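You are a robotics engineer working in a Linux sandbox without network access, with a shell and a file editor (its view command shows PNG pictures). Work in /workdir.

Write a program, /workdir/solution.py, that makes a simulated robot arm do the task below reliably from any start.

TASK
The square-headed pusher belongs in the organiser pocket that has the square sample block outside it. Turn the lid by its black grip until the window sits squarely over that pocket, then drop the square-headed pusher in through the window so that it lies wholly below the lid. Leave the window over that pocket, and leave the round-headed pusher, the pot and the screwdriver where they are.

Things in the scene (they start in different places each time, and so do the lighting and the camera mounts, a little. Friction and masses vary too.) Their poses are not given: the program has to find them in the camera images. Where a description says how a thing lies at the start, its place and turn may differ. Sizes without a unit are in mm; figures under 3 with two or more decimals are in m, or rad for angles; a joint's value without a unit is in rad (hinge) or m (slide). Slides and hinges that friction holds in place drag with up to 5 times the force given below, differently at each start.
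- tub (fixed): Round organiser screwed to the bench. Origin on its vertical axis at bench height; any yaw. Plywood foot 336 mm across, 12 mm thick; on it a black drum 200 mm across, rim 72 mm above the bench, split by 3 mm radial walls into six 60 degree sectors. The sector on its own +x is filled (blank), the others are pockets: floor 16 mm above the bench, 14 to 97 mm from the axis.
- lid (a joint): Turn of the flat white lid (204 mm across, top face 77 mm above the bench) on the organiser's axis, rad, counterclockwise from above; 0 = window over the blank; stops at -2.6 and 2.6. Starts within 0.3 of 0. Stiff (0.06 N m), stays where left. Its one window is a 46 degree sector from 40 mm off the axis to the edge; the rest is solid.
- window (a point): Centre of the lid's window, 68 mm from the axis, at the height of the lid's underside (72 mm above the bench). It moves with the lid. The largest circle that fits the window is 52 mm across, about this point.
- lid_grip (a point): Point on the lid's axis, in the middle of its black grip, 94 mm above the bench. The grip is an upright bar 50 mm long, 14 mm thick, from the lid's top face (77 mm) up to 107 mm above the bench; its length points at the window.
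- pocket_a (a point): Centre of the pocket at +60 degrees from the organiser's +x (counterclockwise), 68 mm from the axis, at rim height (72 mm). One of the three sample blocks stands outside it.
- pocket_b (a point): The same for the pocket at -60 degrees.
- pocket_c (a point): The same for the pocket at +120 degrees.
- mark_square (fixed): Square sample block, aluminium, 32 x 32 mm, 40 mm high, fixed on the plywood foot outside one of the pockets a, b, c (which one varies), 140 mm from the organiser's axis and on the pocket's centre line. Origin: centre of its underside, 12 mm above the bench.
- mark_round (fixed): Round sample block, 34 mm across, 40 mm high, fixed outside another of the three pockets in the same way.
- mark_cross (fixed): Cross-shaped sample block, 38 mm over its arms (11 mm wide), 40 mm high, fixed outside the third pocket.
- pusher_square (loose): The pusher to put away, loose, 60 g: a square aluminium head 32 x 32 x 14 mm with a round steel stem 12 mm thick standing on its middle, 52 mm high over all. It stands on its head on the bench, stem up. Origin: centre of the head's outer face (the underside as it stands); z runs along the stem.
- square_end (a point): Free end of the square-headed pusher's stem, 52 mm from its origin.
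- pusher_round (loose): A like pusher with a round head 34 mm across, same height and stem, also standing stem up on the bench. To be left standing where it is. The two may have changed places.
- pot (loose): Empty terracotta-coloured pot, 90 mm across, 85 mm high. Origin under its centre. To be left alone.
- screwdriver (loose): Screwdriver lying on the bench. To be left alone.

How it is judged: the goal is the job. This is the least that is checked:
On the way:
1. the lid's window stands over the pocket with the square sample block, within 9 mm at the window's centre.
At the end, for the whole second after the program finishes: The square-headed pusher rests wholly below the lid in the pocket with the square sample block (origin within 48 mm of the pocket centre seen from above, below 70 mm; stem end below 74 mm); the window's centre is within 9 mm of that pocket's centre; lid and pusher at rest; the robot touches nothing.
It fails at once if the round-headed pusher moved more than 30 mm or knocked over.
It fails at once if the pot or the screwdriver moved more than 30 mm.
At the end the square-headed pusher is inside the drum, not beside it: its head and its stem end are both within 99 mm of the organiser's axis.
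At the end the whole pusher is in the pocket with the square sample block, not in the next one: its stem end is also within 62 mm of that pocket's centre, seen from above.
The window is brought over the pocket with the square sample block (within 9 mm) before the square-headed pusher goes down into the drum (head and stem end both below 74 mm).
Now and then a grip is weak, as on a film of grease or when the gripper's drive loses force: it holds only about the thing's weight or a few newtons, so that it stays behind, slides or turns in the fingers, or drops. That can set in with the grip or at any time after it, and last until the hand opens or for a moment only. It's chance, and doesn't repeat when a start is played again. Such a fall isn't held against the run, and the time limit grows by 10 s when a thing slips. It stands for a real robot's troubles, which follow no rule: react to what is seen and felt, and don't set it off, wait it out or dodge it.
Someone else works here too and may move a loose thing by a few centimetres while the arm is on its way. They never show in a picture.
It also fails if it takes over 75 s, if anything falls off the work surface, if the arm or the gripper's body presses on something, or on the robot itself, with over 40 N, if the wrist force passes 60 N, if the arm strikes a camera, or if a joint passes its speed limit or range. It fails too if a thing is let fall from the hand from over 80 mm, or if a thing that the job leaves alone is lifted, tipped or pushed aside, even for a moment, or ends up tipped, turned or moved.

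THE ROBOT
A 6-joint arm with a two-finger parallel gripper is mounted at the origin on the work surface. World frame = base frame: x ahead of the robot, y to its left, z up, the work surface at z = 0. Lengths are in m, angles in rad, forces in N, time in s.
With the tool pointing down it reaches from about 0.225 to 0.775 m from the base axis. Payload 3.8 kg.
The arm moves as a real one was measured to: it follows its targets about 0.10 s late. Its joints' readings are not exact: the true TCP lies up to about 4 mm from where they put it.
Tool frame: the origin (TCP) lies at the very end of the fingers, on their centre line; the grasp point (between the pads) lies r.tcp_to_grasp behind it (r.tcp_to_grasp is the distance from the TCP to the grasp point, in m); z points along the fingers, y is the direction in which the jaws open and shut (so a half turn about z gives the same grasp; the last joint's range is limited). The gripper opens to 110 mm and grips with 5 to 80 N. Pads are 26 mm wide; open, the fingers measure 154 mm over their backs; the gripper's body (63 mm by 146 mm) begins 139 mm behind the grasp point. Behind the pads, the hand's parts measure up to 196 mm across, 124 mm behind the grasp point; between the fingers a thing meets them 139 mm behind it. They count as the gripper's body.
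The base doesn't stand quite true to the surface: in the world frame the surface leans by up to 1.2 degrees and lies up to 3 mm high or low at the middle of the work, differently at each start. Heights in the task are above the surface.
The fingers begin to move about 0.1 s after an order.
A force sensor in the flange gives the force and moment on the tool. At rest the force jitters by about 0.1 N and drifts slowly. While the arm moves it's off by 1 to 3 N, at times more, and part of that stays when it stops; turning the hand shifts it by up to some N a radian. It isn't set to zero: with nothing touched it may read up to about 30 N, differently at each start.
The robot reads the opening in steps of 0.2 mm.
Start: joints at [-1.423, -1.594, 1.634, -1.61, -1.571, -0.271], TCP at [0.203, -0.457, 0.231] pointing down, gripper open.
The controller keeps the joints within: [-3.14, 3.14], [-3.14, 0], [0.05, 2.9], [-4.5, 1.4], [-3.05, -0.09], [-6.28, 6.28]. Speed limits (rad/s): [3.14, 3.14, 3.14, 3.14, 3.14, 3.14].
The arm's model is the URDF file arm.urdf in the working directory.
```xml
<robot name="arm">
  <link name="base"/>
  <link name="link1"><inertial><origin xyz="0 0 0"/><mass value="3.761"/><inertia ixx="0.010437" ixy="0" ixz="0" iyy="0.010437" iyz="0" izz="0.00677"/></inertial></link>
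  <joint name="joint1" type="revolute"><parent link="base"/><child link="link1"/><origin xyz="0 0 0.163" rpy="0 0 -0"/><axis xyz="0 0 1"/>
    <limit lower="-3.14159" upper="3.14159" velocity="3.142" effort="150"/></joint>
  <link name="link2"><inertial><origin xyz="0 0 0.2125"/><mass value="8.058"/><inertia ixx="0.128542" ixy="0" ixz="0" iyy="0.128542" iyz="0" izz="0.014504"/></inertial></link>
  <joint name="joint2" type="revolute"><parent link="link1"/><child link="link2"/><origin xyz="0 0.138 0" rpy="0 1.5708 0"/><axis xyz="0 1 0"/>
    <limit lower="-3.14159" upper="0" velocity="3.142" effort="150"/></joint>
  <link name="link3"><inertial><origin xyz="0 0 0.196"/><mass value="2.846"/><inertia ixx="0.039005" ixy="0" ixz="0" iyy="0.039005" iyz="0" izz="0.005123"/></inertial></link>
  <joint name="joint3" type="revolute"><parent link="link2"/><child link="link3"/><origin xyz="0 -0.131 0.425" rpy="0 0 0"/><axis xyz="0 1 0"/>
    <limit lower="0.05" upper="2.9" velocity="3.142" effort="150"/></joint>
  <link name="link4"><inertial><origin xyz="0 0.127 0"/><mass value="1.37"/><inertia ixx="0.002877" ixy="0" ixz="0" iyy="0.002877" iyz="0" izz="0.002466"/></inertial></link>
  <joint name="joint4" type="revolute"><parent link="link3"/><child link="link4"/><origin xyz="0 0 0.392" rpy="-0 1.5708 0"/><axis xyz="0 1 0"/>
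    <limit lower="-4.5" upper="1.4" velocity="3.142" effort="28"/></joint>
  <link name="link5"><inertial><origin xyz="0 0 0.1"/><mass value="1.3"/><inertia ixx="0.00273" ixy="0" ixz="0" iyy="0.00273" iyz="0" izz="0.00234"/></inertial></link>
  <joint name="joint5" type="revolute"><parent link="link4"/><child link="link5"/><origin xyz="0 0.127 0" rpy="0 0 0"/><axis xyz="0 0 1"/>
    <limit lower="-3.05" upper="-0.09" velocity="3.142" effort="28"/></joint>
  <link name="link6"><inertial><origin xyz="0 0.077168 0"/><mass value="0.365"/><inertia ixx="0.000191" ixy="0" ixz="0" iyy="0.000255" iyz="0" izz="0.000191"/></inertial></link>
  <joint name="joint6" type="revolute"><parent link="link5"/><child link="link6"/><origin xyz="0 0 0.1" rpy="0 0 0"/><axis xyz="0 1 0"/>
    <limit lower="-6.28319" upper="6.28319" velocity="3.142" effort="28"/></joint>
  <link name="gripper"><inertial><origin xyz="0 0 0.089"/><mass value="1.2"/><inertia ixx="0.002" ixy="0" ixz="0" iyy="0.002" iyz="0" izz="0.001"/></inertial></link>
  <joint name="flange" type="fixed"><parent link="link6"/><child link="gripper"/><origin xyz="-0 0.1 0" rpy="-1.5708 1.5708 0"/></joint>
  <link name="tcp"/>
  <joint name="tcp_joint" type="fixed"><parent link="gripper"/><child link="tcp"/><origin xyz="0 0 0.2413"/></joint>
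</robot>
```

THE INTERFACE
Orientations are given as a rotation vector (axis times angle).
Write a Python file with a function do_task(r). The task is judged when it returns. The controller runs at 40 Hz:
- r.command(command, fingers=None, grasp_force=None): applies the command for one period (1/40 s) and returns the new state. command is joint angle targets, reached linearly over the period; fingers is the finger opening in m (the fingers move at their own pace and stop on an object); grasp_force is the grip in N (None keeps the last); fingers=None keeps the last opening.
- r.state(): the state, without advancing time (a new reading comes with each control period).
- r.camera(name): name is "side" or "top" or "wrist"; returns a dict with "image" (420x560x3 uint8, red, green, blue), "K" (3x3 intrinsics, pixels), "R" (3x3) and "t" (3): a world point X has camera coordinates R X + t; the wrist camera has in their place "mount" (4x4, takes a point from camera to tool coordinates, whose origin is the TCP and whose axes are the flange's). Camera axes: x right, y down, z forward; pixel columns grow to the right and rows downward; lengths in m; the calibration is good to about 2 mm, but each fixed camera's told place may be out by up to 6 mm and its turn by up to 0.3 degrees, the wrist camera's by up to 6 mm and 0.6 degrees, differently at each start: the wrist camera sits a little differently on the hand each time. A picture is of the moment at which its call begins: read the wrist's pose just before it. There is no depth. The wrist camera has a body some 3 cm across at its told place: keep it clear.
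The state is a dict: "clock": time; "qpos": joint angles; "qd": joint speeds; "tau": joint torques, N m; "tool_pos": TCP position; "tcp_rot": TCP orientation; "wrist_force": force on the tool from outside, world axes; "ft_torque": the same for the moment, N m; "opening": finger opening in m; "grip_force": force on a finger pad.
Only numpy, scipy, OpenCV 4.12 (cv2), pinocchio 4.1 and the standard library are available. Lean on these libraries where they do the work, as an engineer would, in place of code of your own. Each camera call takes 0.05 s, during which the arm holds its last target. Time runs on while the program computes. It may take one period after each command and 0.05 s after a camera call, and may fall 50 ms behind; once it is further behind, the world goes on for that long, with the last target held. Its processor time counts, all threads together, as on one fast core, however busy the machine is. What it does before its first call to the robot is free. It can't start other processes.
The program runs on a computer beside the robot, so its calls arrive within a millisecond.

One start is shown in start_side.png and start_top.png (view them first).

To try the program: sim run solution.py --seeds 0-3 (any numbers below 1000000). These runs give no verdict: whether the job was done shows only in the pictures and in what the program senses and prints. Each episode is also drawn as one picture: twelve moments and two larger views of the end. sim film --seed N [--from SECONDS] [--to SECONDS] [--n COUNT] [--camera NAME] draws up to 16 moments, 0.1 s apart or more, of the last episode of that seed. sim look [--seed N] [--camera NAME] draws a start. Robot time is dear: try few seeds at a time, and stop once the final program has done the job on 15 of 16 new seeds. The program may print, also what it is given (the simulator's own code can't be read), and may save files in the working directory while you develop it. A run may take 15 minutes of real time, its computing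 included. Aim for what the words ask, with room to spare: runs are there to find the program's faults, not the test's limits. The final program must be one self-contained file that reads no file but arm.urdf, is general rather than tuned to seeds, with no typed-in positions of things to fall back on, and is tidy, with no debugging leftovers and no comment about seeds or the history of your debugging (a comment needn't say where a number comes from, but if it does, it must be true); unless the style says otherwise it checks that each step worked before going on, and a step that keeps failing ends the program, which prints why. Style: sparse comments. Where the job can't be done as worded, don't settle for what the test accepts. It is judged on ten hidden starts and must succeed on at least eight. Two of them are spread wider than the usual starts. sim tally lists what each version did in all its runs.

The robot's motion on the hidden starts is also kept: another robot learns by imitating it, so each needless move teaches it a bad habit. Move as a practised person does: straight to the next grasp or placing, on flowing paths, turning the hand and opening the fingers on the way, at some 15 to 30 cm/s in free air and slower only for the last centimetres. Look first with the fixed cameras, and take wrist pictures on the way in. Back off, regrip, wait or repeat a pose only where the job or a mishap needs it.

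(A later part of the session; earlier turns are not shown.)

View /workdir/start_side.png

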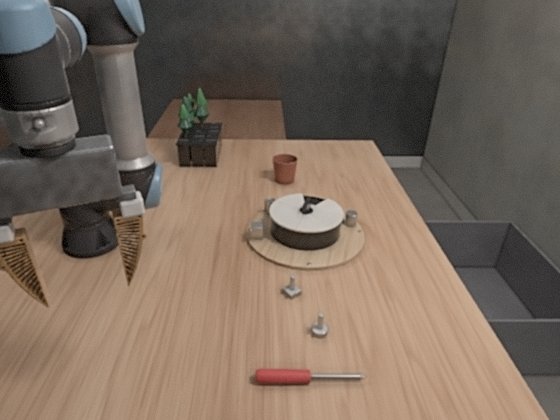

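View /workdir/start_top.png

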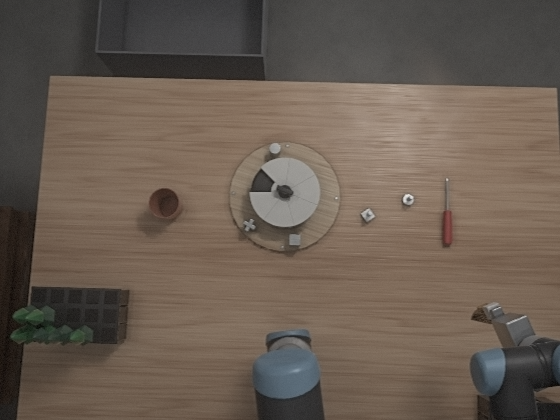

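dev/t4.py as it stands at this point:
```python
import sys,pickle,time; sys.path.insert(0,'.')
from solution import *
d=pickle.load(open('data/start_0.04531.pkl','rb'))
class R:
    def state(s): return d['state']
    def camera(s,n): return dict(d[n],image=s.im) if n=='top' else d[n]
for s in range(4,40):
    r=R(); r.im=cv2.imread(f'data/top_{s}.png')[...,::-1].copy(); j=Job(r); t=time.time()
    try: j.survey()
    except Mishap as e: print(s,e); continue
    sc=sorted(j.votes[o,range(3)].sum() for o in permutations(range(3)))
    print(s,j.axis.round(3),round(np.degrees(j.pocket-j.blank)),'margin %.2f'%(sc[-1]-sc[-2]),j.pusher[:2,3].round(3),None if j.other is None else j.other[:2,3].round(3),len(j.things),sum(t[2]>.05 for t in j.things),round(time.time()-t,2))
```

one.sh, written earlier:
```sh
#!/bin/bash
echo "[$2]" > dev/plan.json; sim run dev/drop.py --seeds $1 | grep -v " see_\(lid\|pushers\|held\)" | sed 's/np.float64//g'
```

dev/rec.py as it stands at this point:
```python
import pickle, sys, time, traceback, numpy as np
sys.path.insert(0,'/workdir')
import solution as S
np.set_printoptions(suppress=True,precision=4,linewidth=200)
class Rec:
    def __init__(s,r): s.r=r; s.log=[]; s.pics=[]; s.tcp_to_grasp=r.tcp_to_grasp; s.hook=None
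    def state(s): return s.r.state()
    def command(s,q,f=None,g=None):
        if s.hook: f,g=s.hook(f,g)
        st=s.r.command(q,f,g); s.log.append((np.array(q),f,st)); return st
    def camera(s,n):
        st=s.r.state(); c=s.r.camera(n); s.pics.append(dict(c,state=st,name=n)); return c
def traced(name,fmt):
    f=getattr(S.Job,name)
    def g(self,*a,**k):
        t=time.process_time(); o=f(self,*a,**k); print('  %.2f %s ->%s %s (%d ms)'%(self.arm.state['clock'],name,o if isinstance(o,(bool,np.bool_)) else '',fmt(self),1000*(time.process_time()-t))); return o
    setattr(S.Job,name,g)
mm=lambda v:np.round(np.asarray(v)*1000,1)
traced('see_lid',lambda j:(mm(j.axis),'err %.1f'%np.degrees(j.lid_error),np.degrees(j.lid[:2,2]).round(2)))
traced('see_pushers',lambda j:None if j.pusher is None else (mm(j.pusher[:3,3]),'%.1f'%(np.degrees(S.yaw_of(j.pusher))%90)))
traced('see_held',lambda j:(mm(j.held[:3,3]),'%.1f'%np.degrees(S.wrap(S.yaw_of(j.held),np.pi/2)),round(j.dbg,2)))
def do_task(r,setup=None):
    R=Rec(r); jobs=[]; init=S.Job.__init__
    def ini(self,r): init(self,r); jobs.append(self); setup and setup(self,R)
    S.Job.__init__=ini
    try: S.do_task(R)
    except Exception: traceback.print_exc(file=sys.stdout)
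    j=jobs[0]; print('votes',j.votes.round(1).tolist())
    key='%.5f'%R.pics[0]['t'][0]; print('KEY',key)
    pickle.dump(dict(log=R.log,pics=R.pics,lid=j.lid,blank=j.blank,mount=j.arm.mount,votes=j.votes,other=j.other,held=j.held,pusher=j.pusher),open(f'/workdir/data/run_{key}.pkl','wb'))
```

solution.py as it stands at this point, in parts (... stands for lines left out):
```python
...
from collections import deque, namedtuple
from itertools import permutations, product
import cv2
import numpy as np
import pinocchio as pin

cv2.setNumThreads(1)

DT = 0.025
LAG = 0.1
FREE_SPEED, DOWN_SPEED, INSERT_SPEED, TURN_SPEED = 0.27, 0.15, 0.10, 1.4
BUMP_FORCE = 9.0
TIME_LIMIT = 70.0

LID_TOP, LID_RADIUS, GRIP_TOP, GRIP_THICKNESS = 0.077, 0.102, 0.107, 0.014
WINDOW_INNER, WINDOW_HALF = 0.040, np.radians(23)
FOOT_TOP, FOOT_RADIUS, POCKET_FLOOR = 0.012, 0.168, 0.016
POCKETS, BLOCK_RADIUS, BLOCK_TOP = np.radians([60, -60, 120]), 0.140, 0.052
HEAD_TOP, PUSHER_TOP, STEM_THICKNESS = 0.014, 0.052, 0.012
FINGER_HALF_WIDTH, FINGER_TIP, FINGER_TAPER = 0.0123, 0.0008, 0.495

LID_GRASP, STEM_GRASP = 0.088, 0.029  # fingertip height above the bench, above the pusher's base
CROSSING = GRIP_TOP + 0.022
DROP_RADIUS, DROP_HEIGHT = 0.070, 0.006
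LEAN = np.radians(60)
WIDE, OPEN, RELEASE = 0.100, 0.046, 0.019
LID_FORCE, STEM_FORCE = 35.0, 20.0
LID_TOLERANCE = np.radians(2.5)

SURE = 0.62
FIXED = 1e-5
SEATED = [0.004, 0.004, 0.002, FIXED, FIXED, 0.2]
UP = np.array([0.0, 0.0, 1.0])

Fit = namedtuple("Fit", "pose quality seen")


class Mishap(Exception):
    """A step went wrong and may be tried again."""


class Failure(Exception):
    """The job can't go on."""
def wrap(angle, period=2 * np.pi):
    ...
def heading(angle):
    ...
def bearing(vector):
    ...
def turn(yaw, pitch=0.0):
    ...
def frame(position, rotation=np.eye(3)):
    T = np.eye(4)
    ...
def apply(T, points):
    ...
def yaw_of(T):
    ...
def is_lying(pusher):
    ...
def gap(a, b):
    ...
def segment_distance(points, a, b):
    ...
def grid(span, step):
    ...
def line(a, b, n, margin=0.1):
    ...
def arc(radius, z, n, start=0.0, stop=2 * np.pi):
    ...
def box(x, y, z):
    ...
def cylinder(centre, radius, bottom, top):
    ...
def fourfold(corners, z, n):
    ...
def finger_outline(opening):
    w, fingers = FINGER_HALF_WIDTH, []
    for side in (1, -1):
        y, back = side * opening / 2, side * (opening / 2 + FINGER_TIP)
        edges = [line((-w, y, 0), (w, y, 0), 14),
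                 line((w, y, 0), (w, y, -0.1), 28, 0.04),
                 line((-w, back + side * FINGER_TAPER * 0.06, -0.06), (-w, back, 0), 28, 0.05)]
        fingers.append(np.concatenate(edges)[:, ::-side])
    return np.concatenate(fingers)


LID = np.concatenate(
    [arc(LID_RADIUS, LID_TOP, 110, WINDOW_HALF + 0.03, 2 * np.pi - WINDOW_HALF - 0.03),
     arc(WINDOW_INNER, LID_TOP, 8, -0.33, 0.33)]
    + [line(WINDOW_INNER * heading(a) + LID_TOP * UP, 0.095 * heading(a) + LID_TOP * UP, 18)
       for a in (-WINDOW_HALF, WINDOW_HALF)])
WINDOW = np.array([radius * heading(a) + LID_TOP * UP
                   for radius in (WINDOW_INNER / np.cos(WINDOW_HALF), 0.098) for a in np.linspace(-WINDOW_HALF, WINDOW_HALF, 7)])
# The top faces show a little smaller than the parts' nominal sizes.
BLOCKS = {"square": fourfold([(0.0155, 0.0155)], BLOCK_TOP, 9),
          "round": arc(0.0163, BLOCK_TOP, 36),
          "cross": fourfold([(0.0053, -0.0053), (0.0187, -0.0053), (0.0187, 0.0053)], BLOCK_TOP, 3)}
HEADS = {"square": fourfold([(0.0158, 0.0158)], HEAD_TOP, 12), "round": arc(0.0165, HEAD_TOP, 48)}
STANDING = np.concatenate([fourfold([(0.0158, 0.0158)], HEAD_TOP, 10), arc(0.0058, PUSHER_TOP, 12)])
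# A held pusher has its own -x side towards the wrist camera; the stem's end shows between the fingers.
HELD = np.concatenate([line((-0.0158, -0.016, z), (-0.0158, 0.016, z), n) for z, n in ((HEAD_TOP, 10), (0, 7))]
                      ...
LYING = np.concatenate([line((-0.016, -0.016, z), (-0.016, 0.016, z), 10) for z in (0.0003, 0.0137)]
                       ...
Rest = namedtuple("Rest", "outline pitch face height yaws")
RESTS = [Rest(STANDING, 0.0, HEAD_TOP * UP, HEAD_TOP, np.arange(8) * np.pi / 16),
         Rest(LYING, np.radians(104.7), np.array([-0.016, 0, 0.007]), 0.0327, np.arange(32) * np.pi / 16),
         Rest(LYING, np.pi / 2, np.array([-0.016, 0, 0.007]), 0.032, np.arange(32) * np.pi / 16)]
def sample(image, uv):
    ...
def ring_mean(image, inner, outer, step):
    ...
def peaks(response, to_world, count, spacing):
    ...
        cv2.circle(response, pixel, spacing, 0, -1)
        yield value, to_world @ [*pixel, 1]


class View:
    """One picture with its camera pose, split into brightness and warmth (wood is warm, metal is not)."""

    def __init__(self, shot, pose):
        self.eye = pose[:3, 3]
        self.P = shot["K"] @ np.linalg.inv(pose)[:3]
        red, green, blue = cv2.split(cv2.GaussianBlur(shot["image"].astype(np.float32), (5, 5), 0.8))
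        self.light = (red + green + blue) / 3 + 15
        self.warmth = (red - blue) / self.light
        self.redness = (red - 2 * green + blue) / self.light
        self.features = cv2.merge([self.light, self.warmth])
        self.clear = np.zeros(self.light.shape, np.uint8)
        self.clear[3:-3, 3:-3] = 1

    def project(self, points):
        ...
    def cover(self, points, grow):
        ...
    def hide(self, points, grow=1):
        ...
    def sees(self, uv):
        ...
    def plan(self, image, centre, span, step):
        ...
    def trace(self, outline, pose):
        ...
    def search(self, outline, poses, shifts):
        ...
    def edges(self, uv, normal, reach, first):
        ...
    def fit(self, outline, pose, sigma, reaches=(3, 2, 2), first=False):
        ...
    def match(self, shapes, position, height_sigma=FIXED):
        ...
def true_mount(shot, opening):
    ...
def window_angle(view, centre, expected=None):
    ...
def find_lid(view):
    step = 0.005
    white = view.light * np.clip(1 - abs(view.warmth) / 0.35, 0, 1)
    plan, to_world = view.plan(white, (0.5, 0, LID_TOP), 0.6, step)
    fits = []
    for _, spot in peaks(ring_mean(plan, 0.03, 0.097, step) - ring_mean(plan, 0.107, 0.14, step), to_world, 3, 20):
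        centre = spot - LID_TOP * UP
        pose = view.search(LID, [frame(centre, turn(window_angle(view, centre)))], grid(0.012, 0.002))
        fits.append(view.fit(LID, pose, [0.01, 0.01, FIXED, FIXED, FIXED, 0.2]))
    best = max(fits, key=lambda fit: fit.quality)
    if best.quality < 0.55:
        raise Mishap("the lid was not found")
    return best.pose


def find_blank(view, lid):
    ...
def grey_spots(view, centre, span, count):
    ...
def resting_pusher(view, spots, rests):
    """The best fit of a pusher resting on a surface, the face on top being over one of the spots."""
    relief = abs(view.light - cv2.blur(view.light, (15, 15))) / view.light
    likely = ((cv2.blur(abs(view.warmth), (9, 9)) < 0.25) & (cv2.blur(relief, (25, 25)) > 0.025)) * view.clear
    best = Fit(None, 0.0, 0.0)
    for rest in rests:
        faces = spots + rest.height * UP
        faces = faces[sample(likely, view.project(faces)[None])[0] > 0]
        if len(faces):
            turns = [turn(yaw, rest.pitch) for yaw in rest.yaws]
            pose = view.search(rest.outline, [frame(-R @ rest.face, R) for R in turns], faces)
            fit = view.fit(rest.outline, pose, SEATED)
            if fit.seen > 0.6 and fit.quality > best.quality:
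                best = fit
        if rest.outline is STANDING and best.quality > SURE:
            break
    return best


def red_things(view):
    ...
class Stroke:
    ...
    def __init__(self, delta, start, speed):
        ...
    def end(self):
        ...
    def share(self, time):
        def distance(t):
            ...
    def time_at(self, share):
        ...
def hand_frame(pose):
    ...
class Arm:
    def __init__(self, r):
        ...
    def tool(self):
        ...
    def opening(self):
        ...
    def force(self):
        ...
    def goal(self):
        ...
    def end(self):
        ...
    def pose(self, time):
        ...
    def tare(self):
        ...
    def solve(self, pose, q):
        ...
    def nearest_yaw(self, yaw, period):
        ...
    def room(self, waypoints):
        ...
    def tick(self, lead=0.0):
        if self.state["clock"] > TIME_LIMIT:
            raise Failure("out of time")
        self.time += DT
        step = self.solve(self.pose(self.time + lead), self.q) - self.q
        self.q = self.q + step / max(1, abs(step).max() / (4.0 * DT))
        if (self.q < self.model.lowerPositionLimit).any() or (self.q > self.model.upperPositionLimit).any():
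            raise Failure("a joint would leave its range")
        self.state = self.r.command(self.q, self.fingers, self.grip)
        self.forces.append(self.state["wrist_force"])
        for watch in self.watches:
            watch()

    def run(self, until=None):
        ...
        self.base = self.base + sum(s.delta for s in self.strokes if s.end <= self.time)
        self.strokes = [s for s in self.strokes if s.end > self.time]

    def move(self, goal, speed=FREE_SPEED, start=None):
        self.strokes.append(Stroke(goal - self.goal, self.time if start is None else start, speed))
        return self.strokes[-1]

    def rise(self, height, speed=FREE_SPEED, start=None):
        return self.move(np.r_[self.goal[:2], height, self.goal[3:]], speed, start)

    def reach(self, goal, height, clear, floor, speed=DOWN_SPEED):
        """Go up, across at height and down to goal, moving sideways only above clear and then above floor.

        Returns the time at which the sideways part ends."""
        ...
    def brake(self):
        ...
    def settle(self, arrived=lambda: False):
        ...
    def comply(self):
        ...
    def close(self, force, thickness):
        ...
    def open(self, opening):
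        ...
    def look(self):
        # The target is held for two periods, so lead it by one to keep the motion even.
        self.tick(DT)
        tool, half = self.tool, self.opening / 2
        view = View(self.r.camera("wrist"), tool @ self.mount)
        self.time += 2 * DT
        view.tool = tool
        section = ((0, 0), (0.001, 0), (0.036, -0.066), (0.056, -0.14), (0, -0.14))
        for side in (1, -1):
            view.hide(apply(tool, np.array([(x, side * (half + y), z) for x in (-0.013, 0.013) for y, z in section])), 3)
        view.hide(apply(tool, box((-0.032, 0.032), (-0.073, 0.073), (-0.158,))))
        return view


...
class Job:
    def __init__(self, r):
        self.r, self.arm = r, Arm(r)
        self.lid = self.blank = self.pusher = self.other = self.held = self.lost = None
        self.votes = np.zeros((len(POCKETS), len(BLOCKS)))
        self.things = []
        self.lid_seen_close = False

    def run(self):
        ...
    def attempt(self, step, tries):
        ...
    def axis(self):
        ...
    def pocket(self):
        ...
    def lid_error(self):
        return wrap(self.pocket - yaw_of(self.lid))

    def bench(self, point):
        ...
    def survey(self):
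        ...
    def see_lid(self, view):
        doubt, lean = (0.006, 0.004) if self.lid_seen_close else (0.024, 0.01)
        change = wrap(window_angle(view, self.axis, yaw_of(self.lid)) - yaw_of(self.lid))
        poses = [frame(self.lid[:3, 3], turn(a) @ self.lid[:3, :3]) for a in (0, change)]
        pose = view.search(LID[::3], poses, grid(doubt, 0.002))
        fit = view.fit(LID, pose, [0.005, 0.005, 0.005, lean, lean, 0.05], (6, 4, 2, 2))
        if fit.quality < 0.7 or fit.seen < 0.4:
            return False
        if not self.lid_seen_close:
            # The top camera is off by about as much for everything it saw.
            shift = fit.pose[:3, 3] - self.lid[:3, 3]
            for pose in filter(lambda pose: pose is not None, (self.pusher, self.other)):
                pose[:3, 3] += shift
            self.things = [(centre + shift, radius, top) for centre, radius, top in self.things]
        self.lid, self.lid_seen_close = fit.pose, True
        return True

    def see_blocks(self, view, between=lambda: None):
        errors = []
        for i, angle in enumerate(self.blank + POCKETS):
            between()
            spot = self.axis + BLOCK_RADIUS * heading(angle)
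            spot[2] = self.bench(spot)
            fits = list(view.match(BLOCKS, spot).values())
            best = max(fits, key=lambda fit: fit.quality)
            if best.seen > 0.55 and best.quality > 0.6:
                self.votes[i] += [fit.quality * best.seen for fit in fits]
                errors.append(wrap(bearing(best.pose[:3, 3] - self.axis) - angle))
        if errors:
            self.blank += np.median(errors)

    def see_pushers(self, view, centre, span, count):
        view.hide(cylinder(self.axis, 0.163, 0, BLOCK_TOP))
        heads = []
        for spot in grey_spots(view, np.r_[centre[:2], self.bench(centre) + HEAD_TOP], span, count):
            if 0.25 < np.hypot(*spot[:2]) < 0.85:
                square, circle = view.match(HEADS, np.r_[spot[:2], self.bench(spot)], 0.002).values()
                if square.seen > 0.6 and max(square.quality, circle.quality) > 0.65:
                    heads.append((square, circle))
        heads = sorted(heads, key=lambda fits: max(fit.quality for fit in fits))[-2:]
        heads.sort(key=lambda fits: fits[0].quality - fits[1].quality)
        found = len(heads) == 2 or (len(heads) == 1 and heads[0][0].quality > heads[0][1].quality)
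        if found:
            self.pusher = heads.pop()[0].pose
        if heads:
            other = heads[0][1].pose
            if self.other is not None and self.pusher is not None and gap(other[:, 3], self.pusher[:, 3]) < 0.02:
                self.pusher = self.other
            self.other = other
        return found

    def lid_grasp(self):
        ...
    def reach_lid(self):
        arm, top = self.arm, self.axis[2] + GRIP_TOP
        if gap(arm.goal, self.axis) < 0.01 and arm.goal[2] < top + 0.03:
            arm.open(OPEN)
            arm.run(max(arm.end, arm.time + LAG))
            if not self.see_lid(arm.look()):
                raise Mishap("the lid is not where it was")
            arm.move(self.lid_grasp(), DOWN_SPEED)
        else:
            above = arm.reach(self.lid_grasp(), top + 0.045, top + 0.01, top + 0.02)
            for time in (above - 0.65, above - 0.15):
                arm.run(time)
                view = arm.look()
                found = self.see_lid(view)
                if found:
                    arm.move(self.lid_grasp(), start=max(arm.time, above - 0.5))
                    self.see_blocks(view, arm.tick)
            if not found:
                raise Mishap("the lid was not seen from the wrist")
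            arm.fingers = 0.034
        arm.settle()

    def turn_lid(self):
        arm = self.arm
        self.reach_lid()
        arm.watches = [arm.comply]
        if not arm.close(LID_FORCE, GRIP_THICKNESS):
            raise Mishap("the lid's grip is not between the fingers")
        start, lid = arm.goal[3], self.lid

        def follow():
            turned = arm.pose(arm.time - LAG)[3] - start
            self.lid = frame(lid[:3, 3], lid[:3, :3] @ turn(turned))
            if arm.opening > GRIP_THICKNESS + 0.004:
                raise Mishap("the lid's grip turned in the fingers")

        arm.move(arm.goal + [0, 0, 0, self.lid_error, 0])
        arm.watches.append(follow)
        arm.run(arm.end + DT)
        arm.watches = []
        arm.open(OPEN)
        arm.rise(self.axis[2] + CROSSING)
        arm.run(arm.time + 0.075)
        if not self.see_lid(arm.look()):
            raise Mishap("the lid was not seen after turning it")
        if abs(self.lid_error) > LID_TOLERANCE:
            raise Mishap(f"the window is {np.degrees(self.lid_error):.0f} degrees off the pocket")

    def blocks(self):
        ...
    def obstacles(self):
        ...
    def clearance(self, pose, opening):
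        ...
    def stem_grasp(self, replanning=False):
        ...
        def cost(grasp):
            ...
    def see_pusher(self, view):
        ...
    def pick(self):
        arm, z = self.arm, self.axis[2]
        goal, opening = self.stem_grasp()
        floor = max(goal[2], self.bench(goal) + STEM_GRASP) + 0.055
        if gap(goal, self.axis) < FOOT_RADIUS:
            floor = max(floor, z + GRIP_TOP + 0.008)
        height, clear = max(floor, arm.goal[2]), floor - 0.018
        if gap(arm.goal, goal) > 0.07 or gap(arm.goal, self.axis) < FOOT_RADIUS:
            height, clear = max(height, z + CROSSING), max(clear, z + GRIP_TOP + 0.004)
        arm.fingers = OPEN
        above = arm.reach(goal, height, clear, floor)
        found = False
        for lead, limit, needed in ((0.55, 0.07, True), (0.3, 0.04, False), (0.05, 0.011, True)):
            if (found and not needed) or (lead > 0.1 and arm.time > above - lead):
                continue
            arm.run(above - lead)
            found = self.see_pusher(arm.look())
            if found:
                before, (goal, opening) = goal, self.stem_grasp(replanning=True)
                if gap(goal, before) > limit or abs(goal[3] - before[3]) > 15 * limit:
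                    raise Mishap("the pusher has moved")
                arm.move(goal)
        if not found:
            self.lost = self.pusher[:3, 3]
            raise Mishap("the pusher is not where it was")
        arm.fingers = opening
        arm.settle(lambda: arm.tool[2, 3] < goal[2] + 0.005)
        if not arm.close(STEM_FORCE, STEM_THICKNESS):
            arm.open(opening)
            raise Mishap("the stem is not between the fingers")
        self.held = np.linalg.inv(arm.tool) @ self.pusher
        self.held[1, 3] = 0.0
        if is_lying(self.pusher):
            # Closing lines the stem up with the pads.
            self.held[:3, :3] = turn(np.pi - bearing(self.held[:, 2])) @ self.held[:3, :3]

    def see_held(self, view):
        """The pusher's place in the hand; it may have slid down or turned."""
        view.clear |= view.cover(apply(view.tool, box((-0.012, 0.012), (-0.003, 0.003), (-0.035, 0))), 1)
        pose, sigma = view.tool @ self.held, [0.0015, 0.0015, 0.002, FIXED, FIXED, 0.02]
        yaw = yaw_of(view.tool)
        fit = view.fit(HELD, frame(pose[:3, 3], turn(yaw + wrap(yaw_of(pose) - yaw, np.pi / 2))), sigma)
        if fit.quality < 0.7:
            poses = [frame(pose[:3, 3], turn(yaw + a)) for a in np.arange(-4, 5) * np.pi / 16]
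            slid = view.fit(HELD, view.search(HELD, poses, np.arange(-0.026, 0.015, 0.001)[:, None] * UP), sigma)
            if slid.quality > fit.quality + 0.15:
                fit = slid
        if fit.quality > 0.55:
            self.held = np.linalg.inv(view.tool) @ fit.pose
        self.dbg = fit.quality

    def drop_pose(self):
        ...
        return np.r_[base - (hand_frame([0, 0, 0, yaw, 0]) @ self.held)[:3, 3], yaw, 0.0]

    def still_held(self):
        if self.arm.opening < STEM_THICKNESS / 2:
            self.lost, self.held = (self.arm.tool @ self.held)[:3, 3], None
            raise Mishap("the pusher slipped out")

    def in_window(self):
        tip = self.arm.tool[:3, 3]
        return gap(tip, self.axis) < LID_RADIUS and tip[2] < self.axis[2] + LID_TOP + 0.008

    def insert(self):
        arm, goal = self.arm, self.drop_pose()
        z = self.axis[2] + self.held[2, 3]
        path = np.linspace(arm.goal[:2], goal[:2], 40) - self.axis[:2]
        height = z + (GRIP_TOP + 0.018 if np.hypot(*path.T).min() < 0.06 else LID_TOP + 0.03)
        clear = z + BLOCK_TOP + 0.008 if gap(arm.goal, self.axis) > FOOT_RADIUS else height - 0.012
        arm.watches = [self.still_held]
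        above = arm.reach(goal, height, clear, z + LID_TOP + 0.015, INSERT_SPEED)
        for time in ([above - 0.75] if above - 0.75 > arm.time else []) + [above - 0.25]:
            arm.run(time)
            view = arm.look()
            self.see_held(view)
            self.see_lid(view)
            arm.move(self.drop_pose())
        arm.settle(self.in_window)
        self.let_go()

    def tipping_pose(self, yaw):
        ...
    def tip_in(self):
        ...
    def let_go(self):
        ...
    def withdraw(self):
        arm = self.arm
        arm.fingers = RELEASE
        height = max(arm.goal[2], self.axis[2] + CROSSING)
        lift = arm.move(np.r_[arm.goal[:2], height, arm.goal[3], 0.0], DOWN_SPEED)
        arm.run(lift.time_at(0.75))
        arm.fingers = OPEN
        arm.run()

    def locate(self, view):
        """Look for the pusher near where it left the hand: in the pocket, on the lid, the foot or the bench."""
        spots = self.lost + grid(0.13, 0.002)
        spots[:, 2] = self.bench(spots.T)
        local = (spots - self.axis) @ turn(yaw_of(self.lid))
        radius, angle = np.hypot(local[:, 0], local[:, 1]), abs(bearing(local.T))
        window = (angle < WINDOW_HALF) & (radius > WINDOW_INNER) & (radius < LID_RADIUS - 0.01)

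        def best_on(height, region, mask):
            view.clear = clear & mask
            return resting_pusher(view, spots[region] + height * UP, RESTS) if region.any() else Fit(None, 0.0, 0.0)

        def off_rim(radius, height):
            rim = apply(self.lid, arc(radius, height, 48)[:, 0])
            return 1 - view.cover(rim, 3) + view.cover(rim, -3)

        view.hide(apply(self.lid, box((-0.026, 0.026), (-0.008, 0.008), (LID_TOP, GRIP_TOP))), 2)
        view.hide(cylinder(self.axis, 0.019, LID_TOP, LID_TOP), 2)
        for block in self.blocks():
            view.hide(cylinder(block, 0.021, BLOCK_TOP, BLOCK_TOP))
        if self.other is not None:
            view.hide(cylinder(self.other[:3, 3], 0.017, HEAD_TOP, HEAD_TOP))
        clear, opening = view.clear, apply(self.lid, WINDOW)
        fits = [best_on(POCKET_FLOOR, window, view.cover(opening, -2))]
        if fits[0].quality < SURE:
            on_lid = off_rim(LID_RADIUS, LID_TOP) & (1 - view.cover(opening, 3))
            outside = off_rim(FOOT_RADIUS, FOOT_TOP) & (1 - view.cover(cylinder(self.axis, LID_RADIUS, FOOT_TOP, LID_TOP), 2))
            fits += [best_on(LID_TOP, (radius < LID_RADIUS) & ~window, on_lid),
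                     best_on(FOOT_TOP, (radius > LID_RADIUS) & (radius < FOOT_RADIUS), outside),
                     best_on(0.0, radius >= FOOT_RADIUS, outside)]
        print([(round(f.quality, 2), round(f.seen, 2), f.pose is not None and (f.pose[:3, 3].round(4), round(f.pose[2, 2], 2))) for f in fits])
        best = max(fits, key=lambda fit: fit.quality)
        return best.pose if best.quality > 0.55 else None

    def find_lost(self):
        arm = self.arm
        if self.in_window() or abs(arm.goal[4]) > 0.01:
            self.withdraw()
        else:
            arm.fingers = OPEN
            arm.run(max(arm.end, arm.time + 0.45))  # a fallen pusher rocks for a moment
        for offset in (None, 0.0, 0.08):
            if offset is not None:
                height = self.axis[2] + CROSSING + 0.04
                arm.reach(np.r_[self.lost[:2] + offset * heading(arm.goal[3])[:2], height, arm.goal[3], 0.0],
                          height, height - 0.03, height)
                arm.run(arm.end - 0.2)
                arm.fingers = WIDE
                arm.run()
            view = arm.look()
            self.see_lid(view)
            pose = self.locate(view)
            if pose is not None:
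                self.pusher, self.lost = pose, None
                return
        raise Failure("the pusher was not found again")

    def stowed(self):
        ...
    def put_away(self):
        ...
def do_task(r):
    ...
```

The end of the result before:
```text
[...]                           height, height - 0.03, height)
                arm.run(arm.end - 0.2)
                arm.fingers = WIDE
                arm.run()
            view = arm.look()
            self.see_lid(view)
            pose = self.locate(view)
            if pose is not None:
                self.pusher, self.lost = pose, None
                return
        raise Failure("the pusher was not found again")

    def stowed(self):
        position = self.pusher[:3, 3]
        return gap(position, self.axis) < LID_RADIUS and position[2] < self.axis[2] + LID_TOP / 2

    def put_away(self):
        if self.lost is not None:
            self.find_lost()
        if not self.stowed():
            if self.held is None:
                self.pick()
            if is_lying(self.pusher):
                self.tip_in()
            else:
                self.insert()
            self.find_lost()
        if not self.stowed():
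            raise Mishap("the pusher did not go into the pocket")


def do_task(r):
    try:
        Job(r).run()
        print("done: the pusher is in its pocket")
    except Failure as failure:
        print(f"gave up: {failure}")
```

```bash
cd /workdir; python3 - <<'E'
s=open('solution.py').read()
def rep(a,b):
    global s
    assert s.count(a)==1,a
    s=s.replace(a,b)
def between(a,b,new):
    global s
    i=s.index(a); j=s.index(b,i); s=s[:i]+new+s[j:]
rep("        self.dbg = fit.quality\n","")
between("        print([(round","        best = max(fits, key=lambda fit: fit.quality)\n        return best.pose if","")
rep("(4.0 * DT)","(JOINT_SPEED * DT)")
rep("FREE_SPEED, DOWN_SPEED, INSERT_SPEED, TURN_SPEED = 0.27, 0.15, 0.10, 1.4","FREE_SPEED, DOWN_SPEED, INSERT_SPEED = 0.27, 0.16, 0.12\nTURN_SPEED, JOINT_SPEED = 1.4, 2.9")
rep("TIME_LIMIT = 70.0","REACH = 0.775\nTIME_LIMIT = 72.0")
rep("LID_GRASP, STEM_GRASP = 0.088, 0.029  # fingertip height above the bench, above the pusher's base\n","LID_GRASP = 0.088  # fingertips above the bench\nSTEM_GRASP = 0.029  # fingertips above the pusher's base\n")
rep("return wrap(self.pocket - yaw_of(self.lid))",'''"""The turn that brings the window over the pocket without passing the lid's stops."""
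        return self.pocket - self.blank - wrap(yaw_of(self.lid) - self.blank)''')
rep("0.55, 8)","0.62, 14)")
rep('''        if not self.see_lid(arm.look()):
            raise Mishap("the lid was not seen after turning it")
''','''        view = arm.look()
        if not self.see_lid(view):
            raise Mishap("the lid was not seen after turning it")
        self.see_blocks(view, arm.tick)
''')
between("        floor = max(goal[2], self.bench(goal)","        arm.fingers = OPEN\n        above = arm.reach(goal, height, clear, floor)",'''        stem_end = max(goal[2] - STEM_GRASP, self.bench(goal)) + PUSHER_TOP
        floor = np.clip(arm.goal[2], stem_end + 0.016, stem_end + 0.032)
        if gap(goal, self.axis) < FOOT_RADIUS:
            floor = max(floor, z + GRIP_TOP + 0.008)
        height, clear = max(floor, arm.goal[2]), floor - 0.008
        if gap(arm.goal, goal) > 0.07 or gap(arm.goal, self.axis) < FOOT_RADIUS:
            height, clear = max(height, z + CROSSING), max(clear, z + GRIP_TOP + 0.004)
''')
between("    def in_window","    def insert",'''    def in_window(self, tip):
        return gap(tip, self.axis) < LID_RADIUS and tip[2] < self.axis[2] + LID_TOP + 0.008

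''')
rep("arm.settle(self.in_window)","arm.settle(lambda: self.in_window(arm.tool[:3, 3]))")
rep("if self.in_window() or","if self.in_window(arm.goal) or")
between("                arm.reach(np.r_[self.lost[:2] + offset","                arm.run(arm.end - 0.2)",'''                spot = (self.lost + offset * heading(arm.goal[3]))[:2]
                spot *= min(1, REACH / np.hypot(*spot))
                arm.reach(np.r_[spot, height, arm.goal[3], 0.0], height, height - 0.03, height)
''')
rep("    def rise(self, height, speed=FREE_SPEED, start=None):\n        return self.move(np.r_[self.goal[:2], height, self.goal[3:]], speed, start)","    def rise(self, height):\n        return self.move(np.r_[self.goal[:2], height, self.goal[3:]])")
rep('''            for pose in filter(lambda pose: pose is not None, (self.pusher, self.other)):
                pose[:3, 3] += shift
''','''            self.pusher[:3, 3] += shift
            if self.other is not None:
                self.other[:3, 3] += shift
''')
rep('''            outside = off_rim(FOOT_RADIUS, FOOT_TOP) & (1 - view.cover(cylinder(self.axis, LID_RADIUS, FOOT_TOP, LID_TOP), 2))
''','''            drum = cylinder(self.axis, LID_RADIUS, FOOT_TOP, LID_TOP)
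            outside = off_rim(FOOT_RADIUS, FOOT_TOP) & (1 - view.cover(drum, 2))
''')
rep('''            view.hide(apply(tool, np.array([(x, side * (half + y), z) for x in (-0.013, 0.013) for y, z in section])), 3)
''','''            finger = np.array([(x, side * (half + y), z) for x in (-0.013, 0.013) for y, z in section])
            view.hide(apply(tool, finger), 3)
''')
rep('''WINDOW = np.array([radius * heading(a) + LID_TOP * UP
                   for radius in (WINDOW_INNER / np.cos(WINDOW_HALF), 0.098) for a in np.linspace(-WINDOW_HALF, WINDOW_HALF, 7)])
''','''WINDOW = np.array([radius * heading(a) + LID_TOP * UP
                   for radius in (0.0435, 0.098) for a in np.linspace(-WINDOW_HALF, WINDOW_HALF, 7)])
''')
rep("        tool, half = self.tool, self.opening / 2\n        view = View(self.r.camera(\"wrist\"), tool @ self.mount)\n        self.time += 2 * DT\n        view.tool = tool\n","        tool, half = self.tool, self.opening / 2\n        view = View(self.r.camera(\"wrist\"), tool @ self.mount, tool)\n        self.time += 2 * DT\n")
rep("    def __init__(self, shot, pose):\n        self.eye = pose[:3, 3]\n","    def __init__(self, shot, pose, tool=None):\n        self.eye, self.tool = pose[:3, 3], tool\n")
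rep('''Fit = namedtuple("Fit", "pose quality seen")
''','''Fit = namedtuple("Fit", "pose quality seen")
NO_FIT = Fit(None, 0.0, 0.0)
''')
s=s.replace("best = Fit(None, 0.0, 0.0)","best = NO_FIT").replace("else Fit(None, 0.0, 0.0)","else NO_FIT")
rep('''        self.lid = self.blank = self.pusher = self.other = self.held = self.lost = None
''','''        self.lid = None  # origin on the axis at bench height, x towards the window
        self.blank = None  # direction of the blank sector
        self.pusher = self.other = None  # the square-headed and the round-headed pusher
        self.held = None  # the pusher in the hand's frame, while it is held
        self.lost = None  # where the pusher left the hand, until it is seen again
''')
rep('''            if self.other is not None and self.pusher is not None and gap(''','''            # A round head where the square one was expected means the two were mixed up.
            if self.other is not None and self.pusher is not None and gap(''')
open('solution.py','w').write(s)
s=open('dev/rec.py').read(); rep(",round(j.dbg,2)",""); open('dev/rec.py','w').write(s)
E
awk 'length>120{print FILENAME": "FNR}' solution.py; sed -n '1,175p' solution.py; python3 dev/t4.py | awk '/not/{print} END{print NR}'
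```

```bash
cd /workdir; dev/one.sh 9 '[["in",0.1]]'; dev/one.sh 11 '[["gone",0.06]]'; dev/one.sh 10 '[["gone",0.01]]'; dev/one.sh 3 '[["axis",0.2]]'
```

```text
"""Turn the organiser's lid to the square block's pocket and drop the square-headed pusher in."""
from collections import deque, namedtuple
from itertools import permutations, product

import cv2
import numpy as np
import pinocchio as pin

cv2.setNumThreads(1)

DT = 0.025
LAG = 0.1
FREE_SPEED, DOWN_SPEED, INSERT_SPEED = 0.27, 0.16, 0.12
TURN_SPEED, JOINT_SPEED = 1.4, 2.9
BUMP_FORCE = 9.0
REACH = 0.775
TIME_LIMIT = 72.0

LID_TOP, LID_RADIUS, GRIP_TOP, GRIP_THICKNESS = 0.077, 0.102, 0.107, 0.014
WINDOW_INNER, WINDOW_HALF = 0.040, np.radians(23)
FOOT_TOP, FOOT_RADIUS, POCKET_FLOOR = 0.012, 0.168, 0.016
POCKETS, BLOCK_RADIUS, BLOCK_TOP = np.radians([60, -60, 120]), 0.140, 0.052
HEAD_TOP, PUSHER_TOP, STEM_THICKNESS = 0.014, 0.052, 0.012
FINGER_HALF_WIDTH, FINGER_TIP, FINGER_TAPER = 0.0123, 0.0008, 0.495

LID_GRASP = 0.088  # fingertips above the bench
STEM_GRASP = 0.029  # fingertips above the pusher's base
CROSSING = GRIP_TOP + 0.022
DROP_RADIUS, DROP_HEIGHT = 0.070, 0.006
LEAN = np.radians(60)
WIDE, OPEN, RELEASE = 0.100, 0.046, 0.019
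LID_FORCE, STEM_FORCE = 35.0, 20.0
LID_TOLERANCE = np.radians(2.5)

SURE = 0.62
FIXED = 1e-5
SEATED = [0.004, 0.004, 0.002, FIXED, FIXED, 0.2]
UP = np.array([0.0, 0.0, 1.0])

Fit = namedtuple("Fit", "pose quality seen")
NO_FIT = Fit(None, 0.0, 0.0)


class Mishap(Exception):
    """A step went wrong and may be tried again."""


class Failure(Exception):
    """The job can't go on."""


# Geometry

def wrap(angle, period=2 * np.pi):
    return (angle + period / 2) % period - period / 2


def heading(angle):
    return np.array([np.cos(angle), np.sin(angle), 0.0])


def bearing(vector):
    return np.arctan2(vector[1], vector[0])


def turn(yaw, pitch=0.0):
    return pin.rpy.rpyToMatrix(0.0, float(pitch), float(yaw))


def frame(position, rotation=np.eye(3)):
    T = np.eye(4)
    T[:3, :3], T[:3, 3] = rotation, position
    return T


def apply(T, points):
    return points @ T[:3, :3].T + T[:3, 3]


def yaw_of(T):
    return bearing(T[:, 0])


def is_lying(pusher):
    return pusher[2, 2] < 0.7


def gap(a, b):
    return np.hypot(a[0] - b[0], a[1] - b[1])


def segment_distance(points, a, b):
    along = np.clip((points - a) @ (b - a) / np.sum((b - a) ** 2), 0, 1)
    return np.linalg.norm(points - a - along[:, None] * (b - a), axis=1).min()


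def grid(span, step):
    a = np.arange(-span, span + 1e-9, step)
    return np.column_stack([np.repeat(a, len(a)), np.tile(a, len(a)), np.zeros(len(a) ** 2)])


# An outline is an (n, 2, 3) array: points on an edge, each with a second point just along it.

def line(a, b, n, margin=0.1):
    a, b = np.asarray(a, float), np.asarray(b, float)
    points = a + np.linspace(margin, 1 - margin, n)[:, None] * (b - a)
    return np.stack([points, points + 1e-4 * (b - a) / np.linalg.norm(b - a)], 1)


def arc(radius, z, n, start=0.0, stop=2 * np.pi):
    a = start + (stop - start) * (np.arange(n)[:, None] + 0.5) / n + [0, 1e-4 / radius]
    return np.stack([radius * np.cos(a), radius * np.sin(a), np.full_like(a, z)], -1)


def box(x, y, z):
    return np.array(list(product(x, y, z)))


def cylinder(centre, radius, bottom, top):
    return centre + np.concatenate([arc(radius, z, 24)[:, 0] for z in (bottom, top)])


def fourfold(corners, z, n):
    corners = [turn(k * np.pi / 2) @ [x, y, z] for k in range(4) for x, y in corners]
    return np.concatenate([line(a, b, n) for a, b in zip(corners, corners[1:] + corners[:1])])


def finger_outline(opening):
    w, fingers = FINGER_HALF_WIDTH, []
    for side in (1, -1):
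        y, back = side * opening / 2, side * (opening / 2 + FINGER_TIP)
        edges = [line((-w, y, 0), (w, y, 0), 14),
                 line((w, y, 0), (w, y, -0.1), 28, 0.04),
                 line((-w, back + side * FINGER_TAPER * 0.06, -0.06), (-w, back, 0), 28, 0.05)]
        fingers.append(np.concatenate(edges)[:, ::-side])
    return np.concatenate(fingers)


LID = np.concatenate(
    [arc(LID_RADIUS, LID_TOP, 110, WINDOW_HALF + 0.03, 2 * np.pi - WINDOW_HALF - 0.03),
     arc(WINDOW_INNER, LID_TOP, 8, -0.33, 0.33)]
    + [line(WINDOW_INNER * heading(a) + LID_TOP * UP, 0.095 * heading(a) + LID_TOP * UP, 18)
       for a in (-WINDOW_HALF, WINDOW_HALF)])
WINDOW = np.array([radius * heading(a) + LID_TOP * UP
                   for radius in (0.0435, 0.098) for a in np.linspace(-WINDOW_HALF, WINDOW_HALF, 7)])
# The top faces show a little smaller than the parts' nominal sizes.
BLOCKS = {"square": fourfold([(0.0155, 0.0155)], BLOCK_TOP, 9),
          "round": arc(0.0163, BLOCK_TOP, 36),
          "cross": fourfold([(0.0053, -0.0053), (0.0187, -0.0053), (0.0187, 0.0053)], BLOCK_TOP, 3)}
HEADS = {"square": fourfold([(0.0158, 0.0158)], HEAD_TOP, 12), "round": arc(0.0165, HEAD_TOP, 48)}
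STANDING = np.concatenate([fourfold([(0.0158, 0.0158)], HEAD_TOP, 10), arc(0.0058, PUSHER_TOP, 12)])
# A held pusher has its own -x side towards the wrist camera; the stem's end shows between the fingers.
HELD = np.concatenate([line((-0.0158, -0.016, z), (-0.0158, 0.016, z), n) for z, n in ((HEAD_TOP, 10), (0, 7))]
                      + [line((-0.016, y, HEAD_TOP), (0.004, y, HEAD_TOP), 7) for y in (-0.0158, 0.0158)]
                      + [arc(0.0058, PUSHER_TOP, 6, a - 0.6, a + 0.6) for a in (0, np.pi)])
# A lying pusher has its own -x side up.
LYING = np.concatenate([line((-0.016, -0.016, z), (-0.016, 0.016, z), 10) for z in (0.0003, 0.0137)]
                       + [line((-0.016, y, 0), (-0.016, y, HEAD_TOP), 5) for y in (-0.0158, 0.0158)]
                       + [line((0, y, 0.02), (0, y, PUSHER_TOP), 9) for y in (-0.006, 0.006)])

# The ways the pusher can rest: outline, pitch, centre of the face on top and its height, yaws to try.
Rest = namedtuple("Rest", "outline pitch face height yaws")
RESTS = [Rest(STANDING, 0.0, HEAD_TOP * UP, HEAD_TOP, np.arange(8) * np.pi / 16),
         Rest(LYING, np.radians(104.7), np.array([-0.016, 0, 0.007]), 0.0327, np.arange(32) * np.pi / 16),
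         Rest(LYING, np.pi / 2, np.array([-0.016, 0, 0.007]), 0.032, np.arange(32) * np.pi / 16)]


# Vision

def sample(image, uv):
    return cv2.remap(image, uv.astype(np.float32), None, cv2.INTER_LINEAR, borderMode=cv2.BORDER_REPLICATE)


def ring_mean(image, inner, outer, step):
    n = int(outer / step)
36
```

```text
seed 9: ran (11.7 s)
  peaks (forces smoothed over 0.04 s; joint_speed as a share of its limit): {'wrist_N': 13.43, 'joint_speed': 0.56}; upsets: ['pusher_square was moved 22 mm at 1.6 s']
  printed:
    DROP in 0.1 at 9.18 [0.4808 0.0572 0.0976]
    9.5 s, put_away: the pusher slipped out
    done: the pusher is in its pocket
    votes [[1.4, 1.1, 0.6], [1.2, 1.5, 0.7], [1.2, 1.2, 2.6]]
    KEY 0.06250
seed 9 drawn, picture: /workdir/pics/film_24_9.png
1 run
seed 11: ran (21.07 s)
  peaks (forces smoothed over 0.04 s; joint_speed as a share of its limit): {'wrist_N': 23.39, 'joint_speed': 0.54}
  printed:
    DROP gone 0.06 at 10.22 [ 0.3764 -0.1974  0.1298]
    10.6 s, put_away: the pusher slipped out
    done: the pusher is in its pocket
    votes [[1.8, 3.2, 1.2], [1.1, 1.0, 1.4], [2.4, 1.4, 1.0]]
    KEY 0.06678
seed 11 drawn, picture: /workdir/pics/film_25_11.png
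1 run
seed 10: ran (20.22 s)
  peaks (forces smoothed over 0.04 s; joint_speed as a share of its limit): {'wrist_N': 5.44, 'joint_speed': 0.58}
  printed:
    DROP gone 0.01 at 8.35 [ 0.5416 -0.2348  0.1286]
    8.7 s, put_away: the pusher slipped out
    done: the pusher is in its pocket
    votes [[1.0, 0.9, 1.8], [2.6, 1.5, 0.9], [1.2, 1.6, 0.6]]
    KEY 0.02665
seed 10 drawn, picture: /workdir/pics/film_26_10.png
1 run
seed 3: ran (19.29 s, 0.17 s of it while the program computed)
  peaks (forces smoothed over 0.04 s; joint_speed as a share of its limit): {'wrist_N': 6.44, 'joint_speed': 0.44}; upsets: ['pusher_square was moved 25 mm at 1.4 s']
  printed:
    DROP axis 0.2 at 9.35 [ 0.5102 -0.1063  0.1483]
    9.7 s, put_away: the pusher slipped out
    done: the pusher is in its pocket
    votes [[1.2, 1.1, 2.7], [1.7, 2.6, 1.0], [2.5, 1.5, 1.1]]
    KEY 0.05527
seed 3 drawn, picture: /workdir/pics/film_27_3.png
1 run
```

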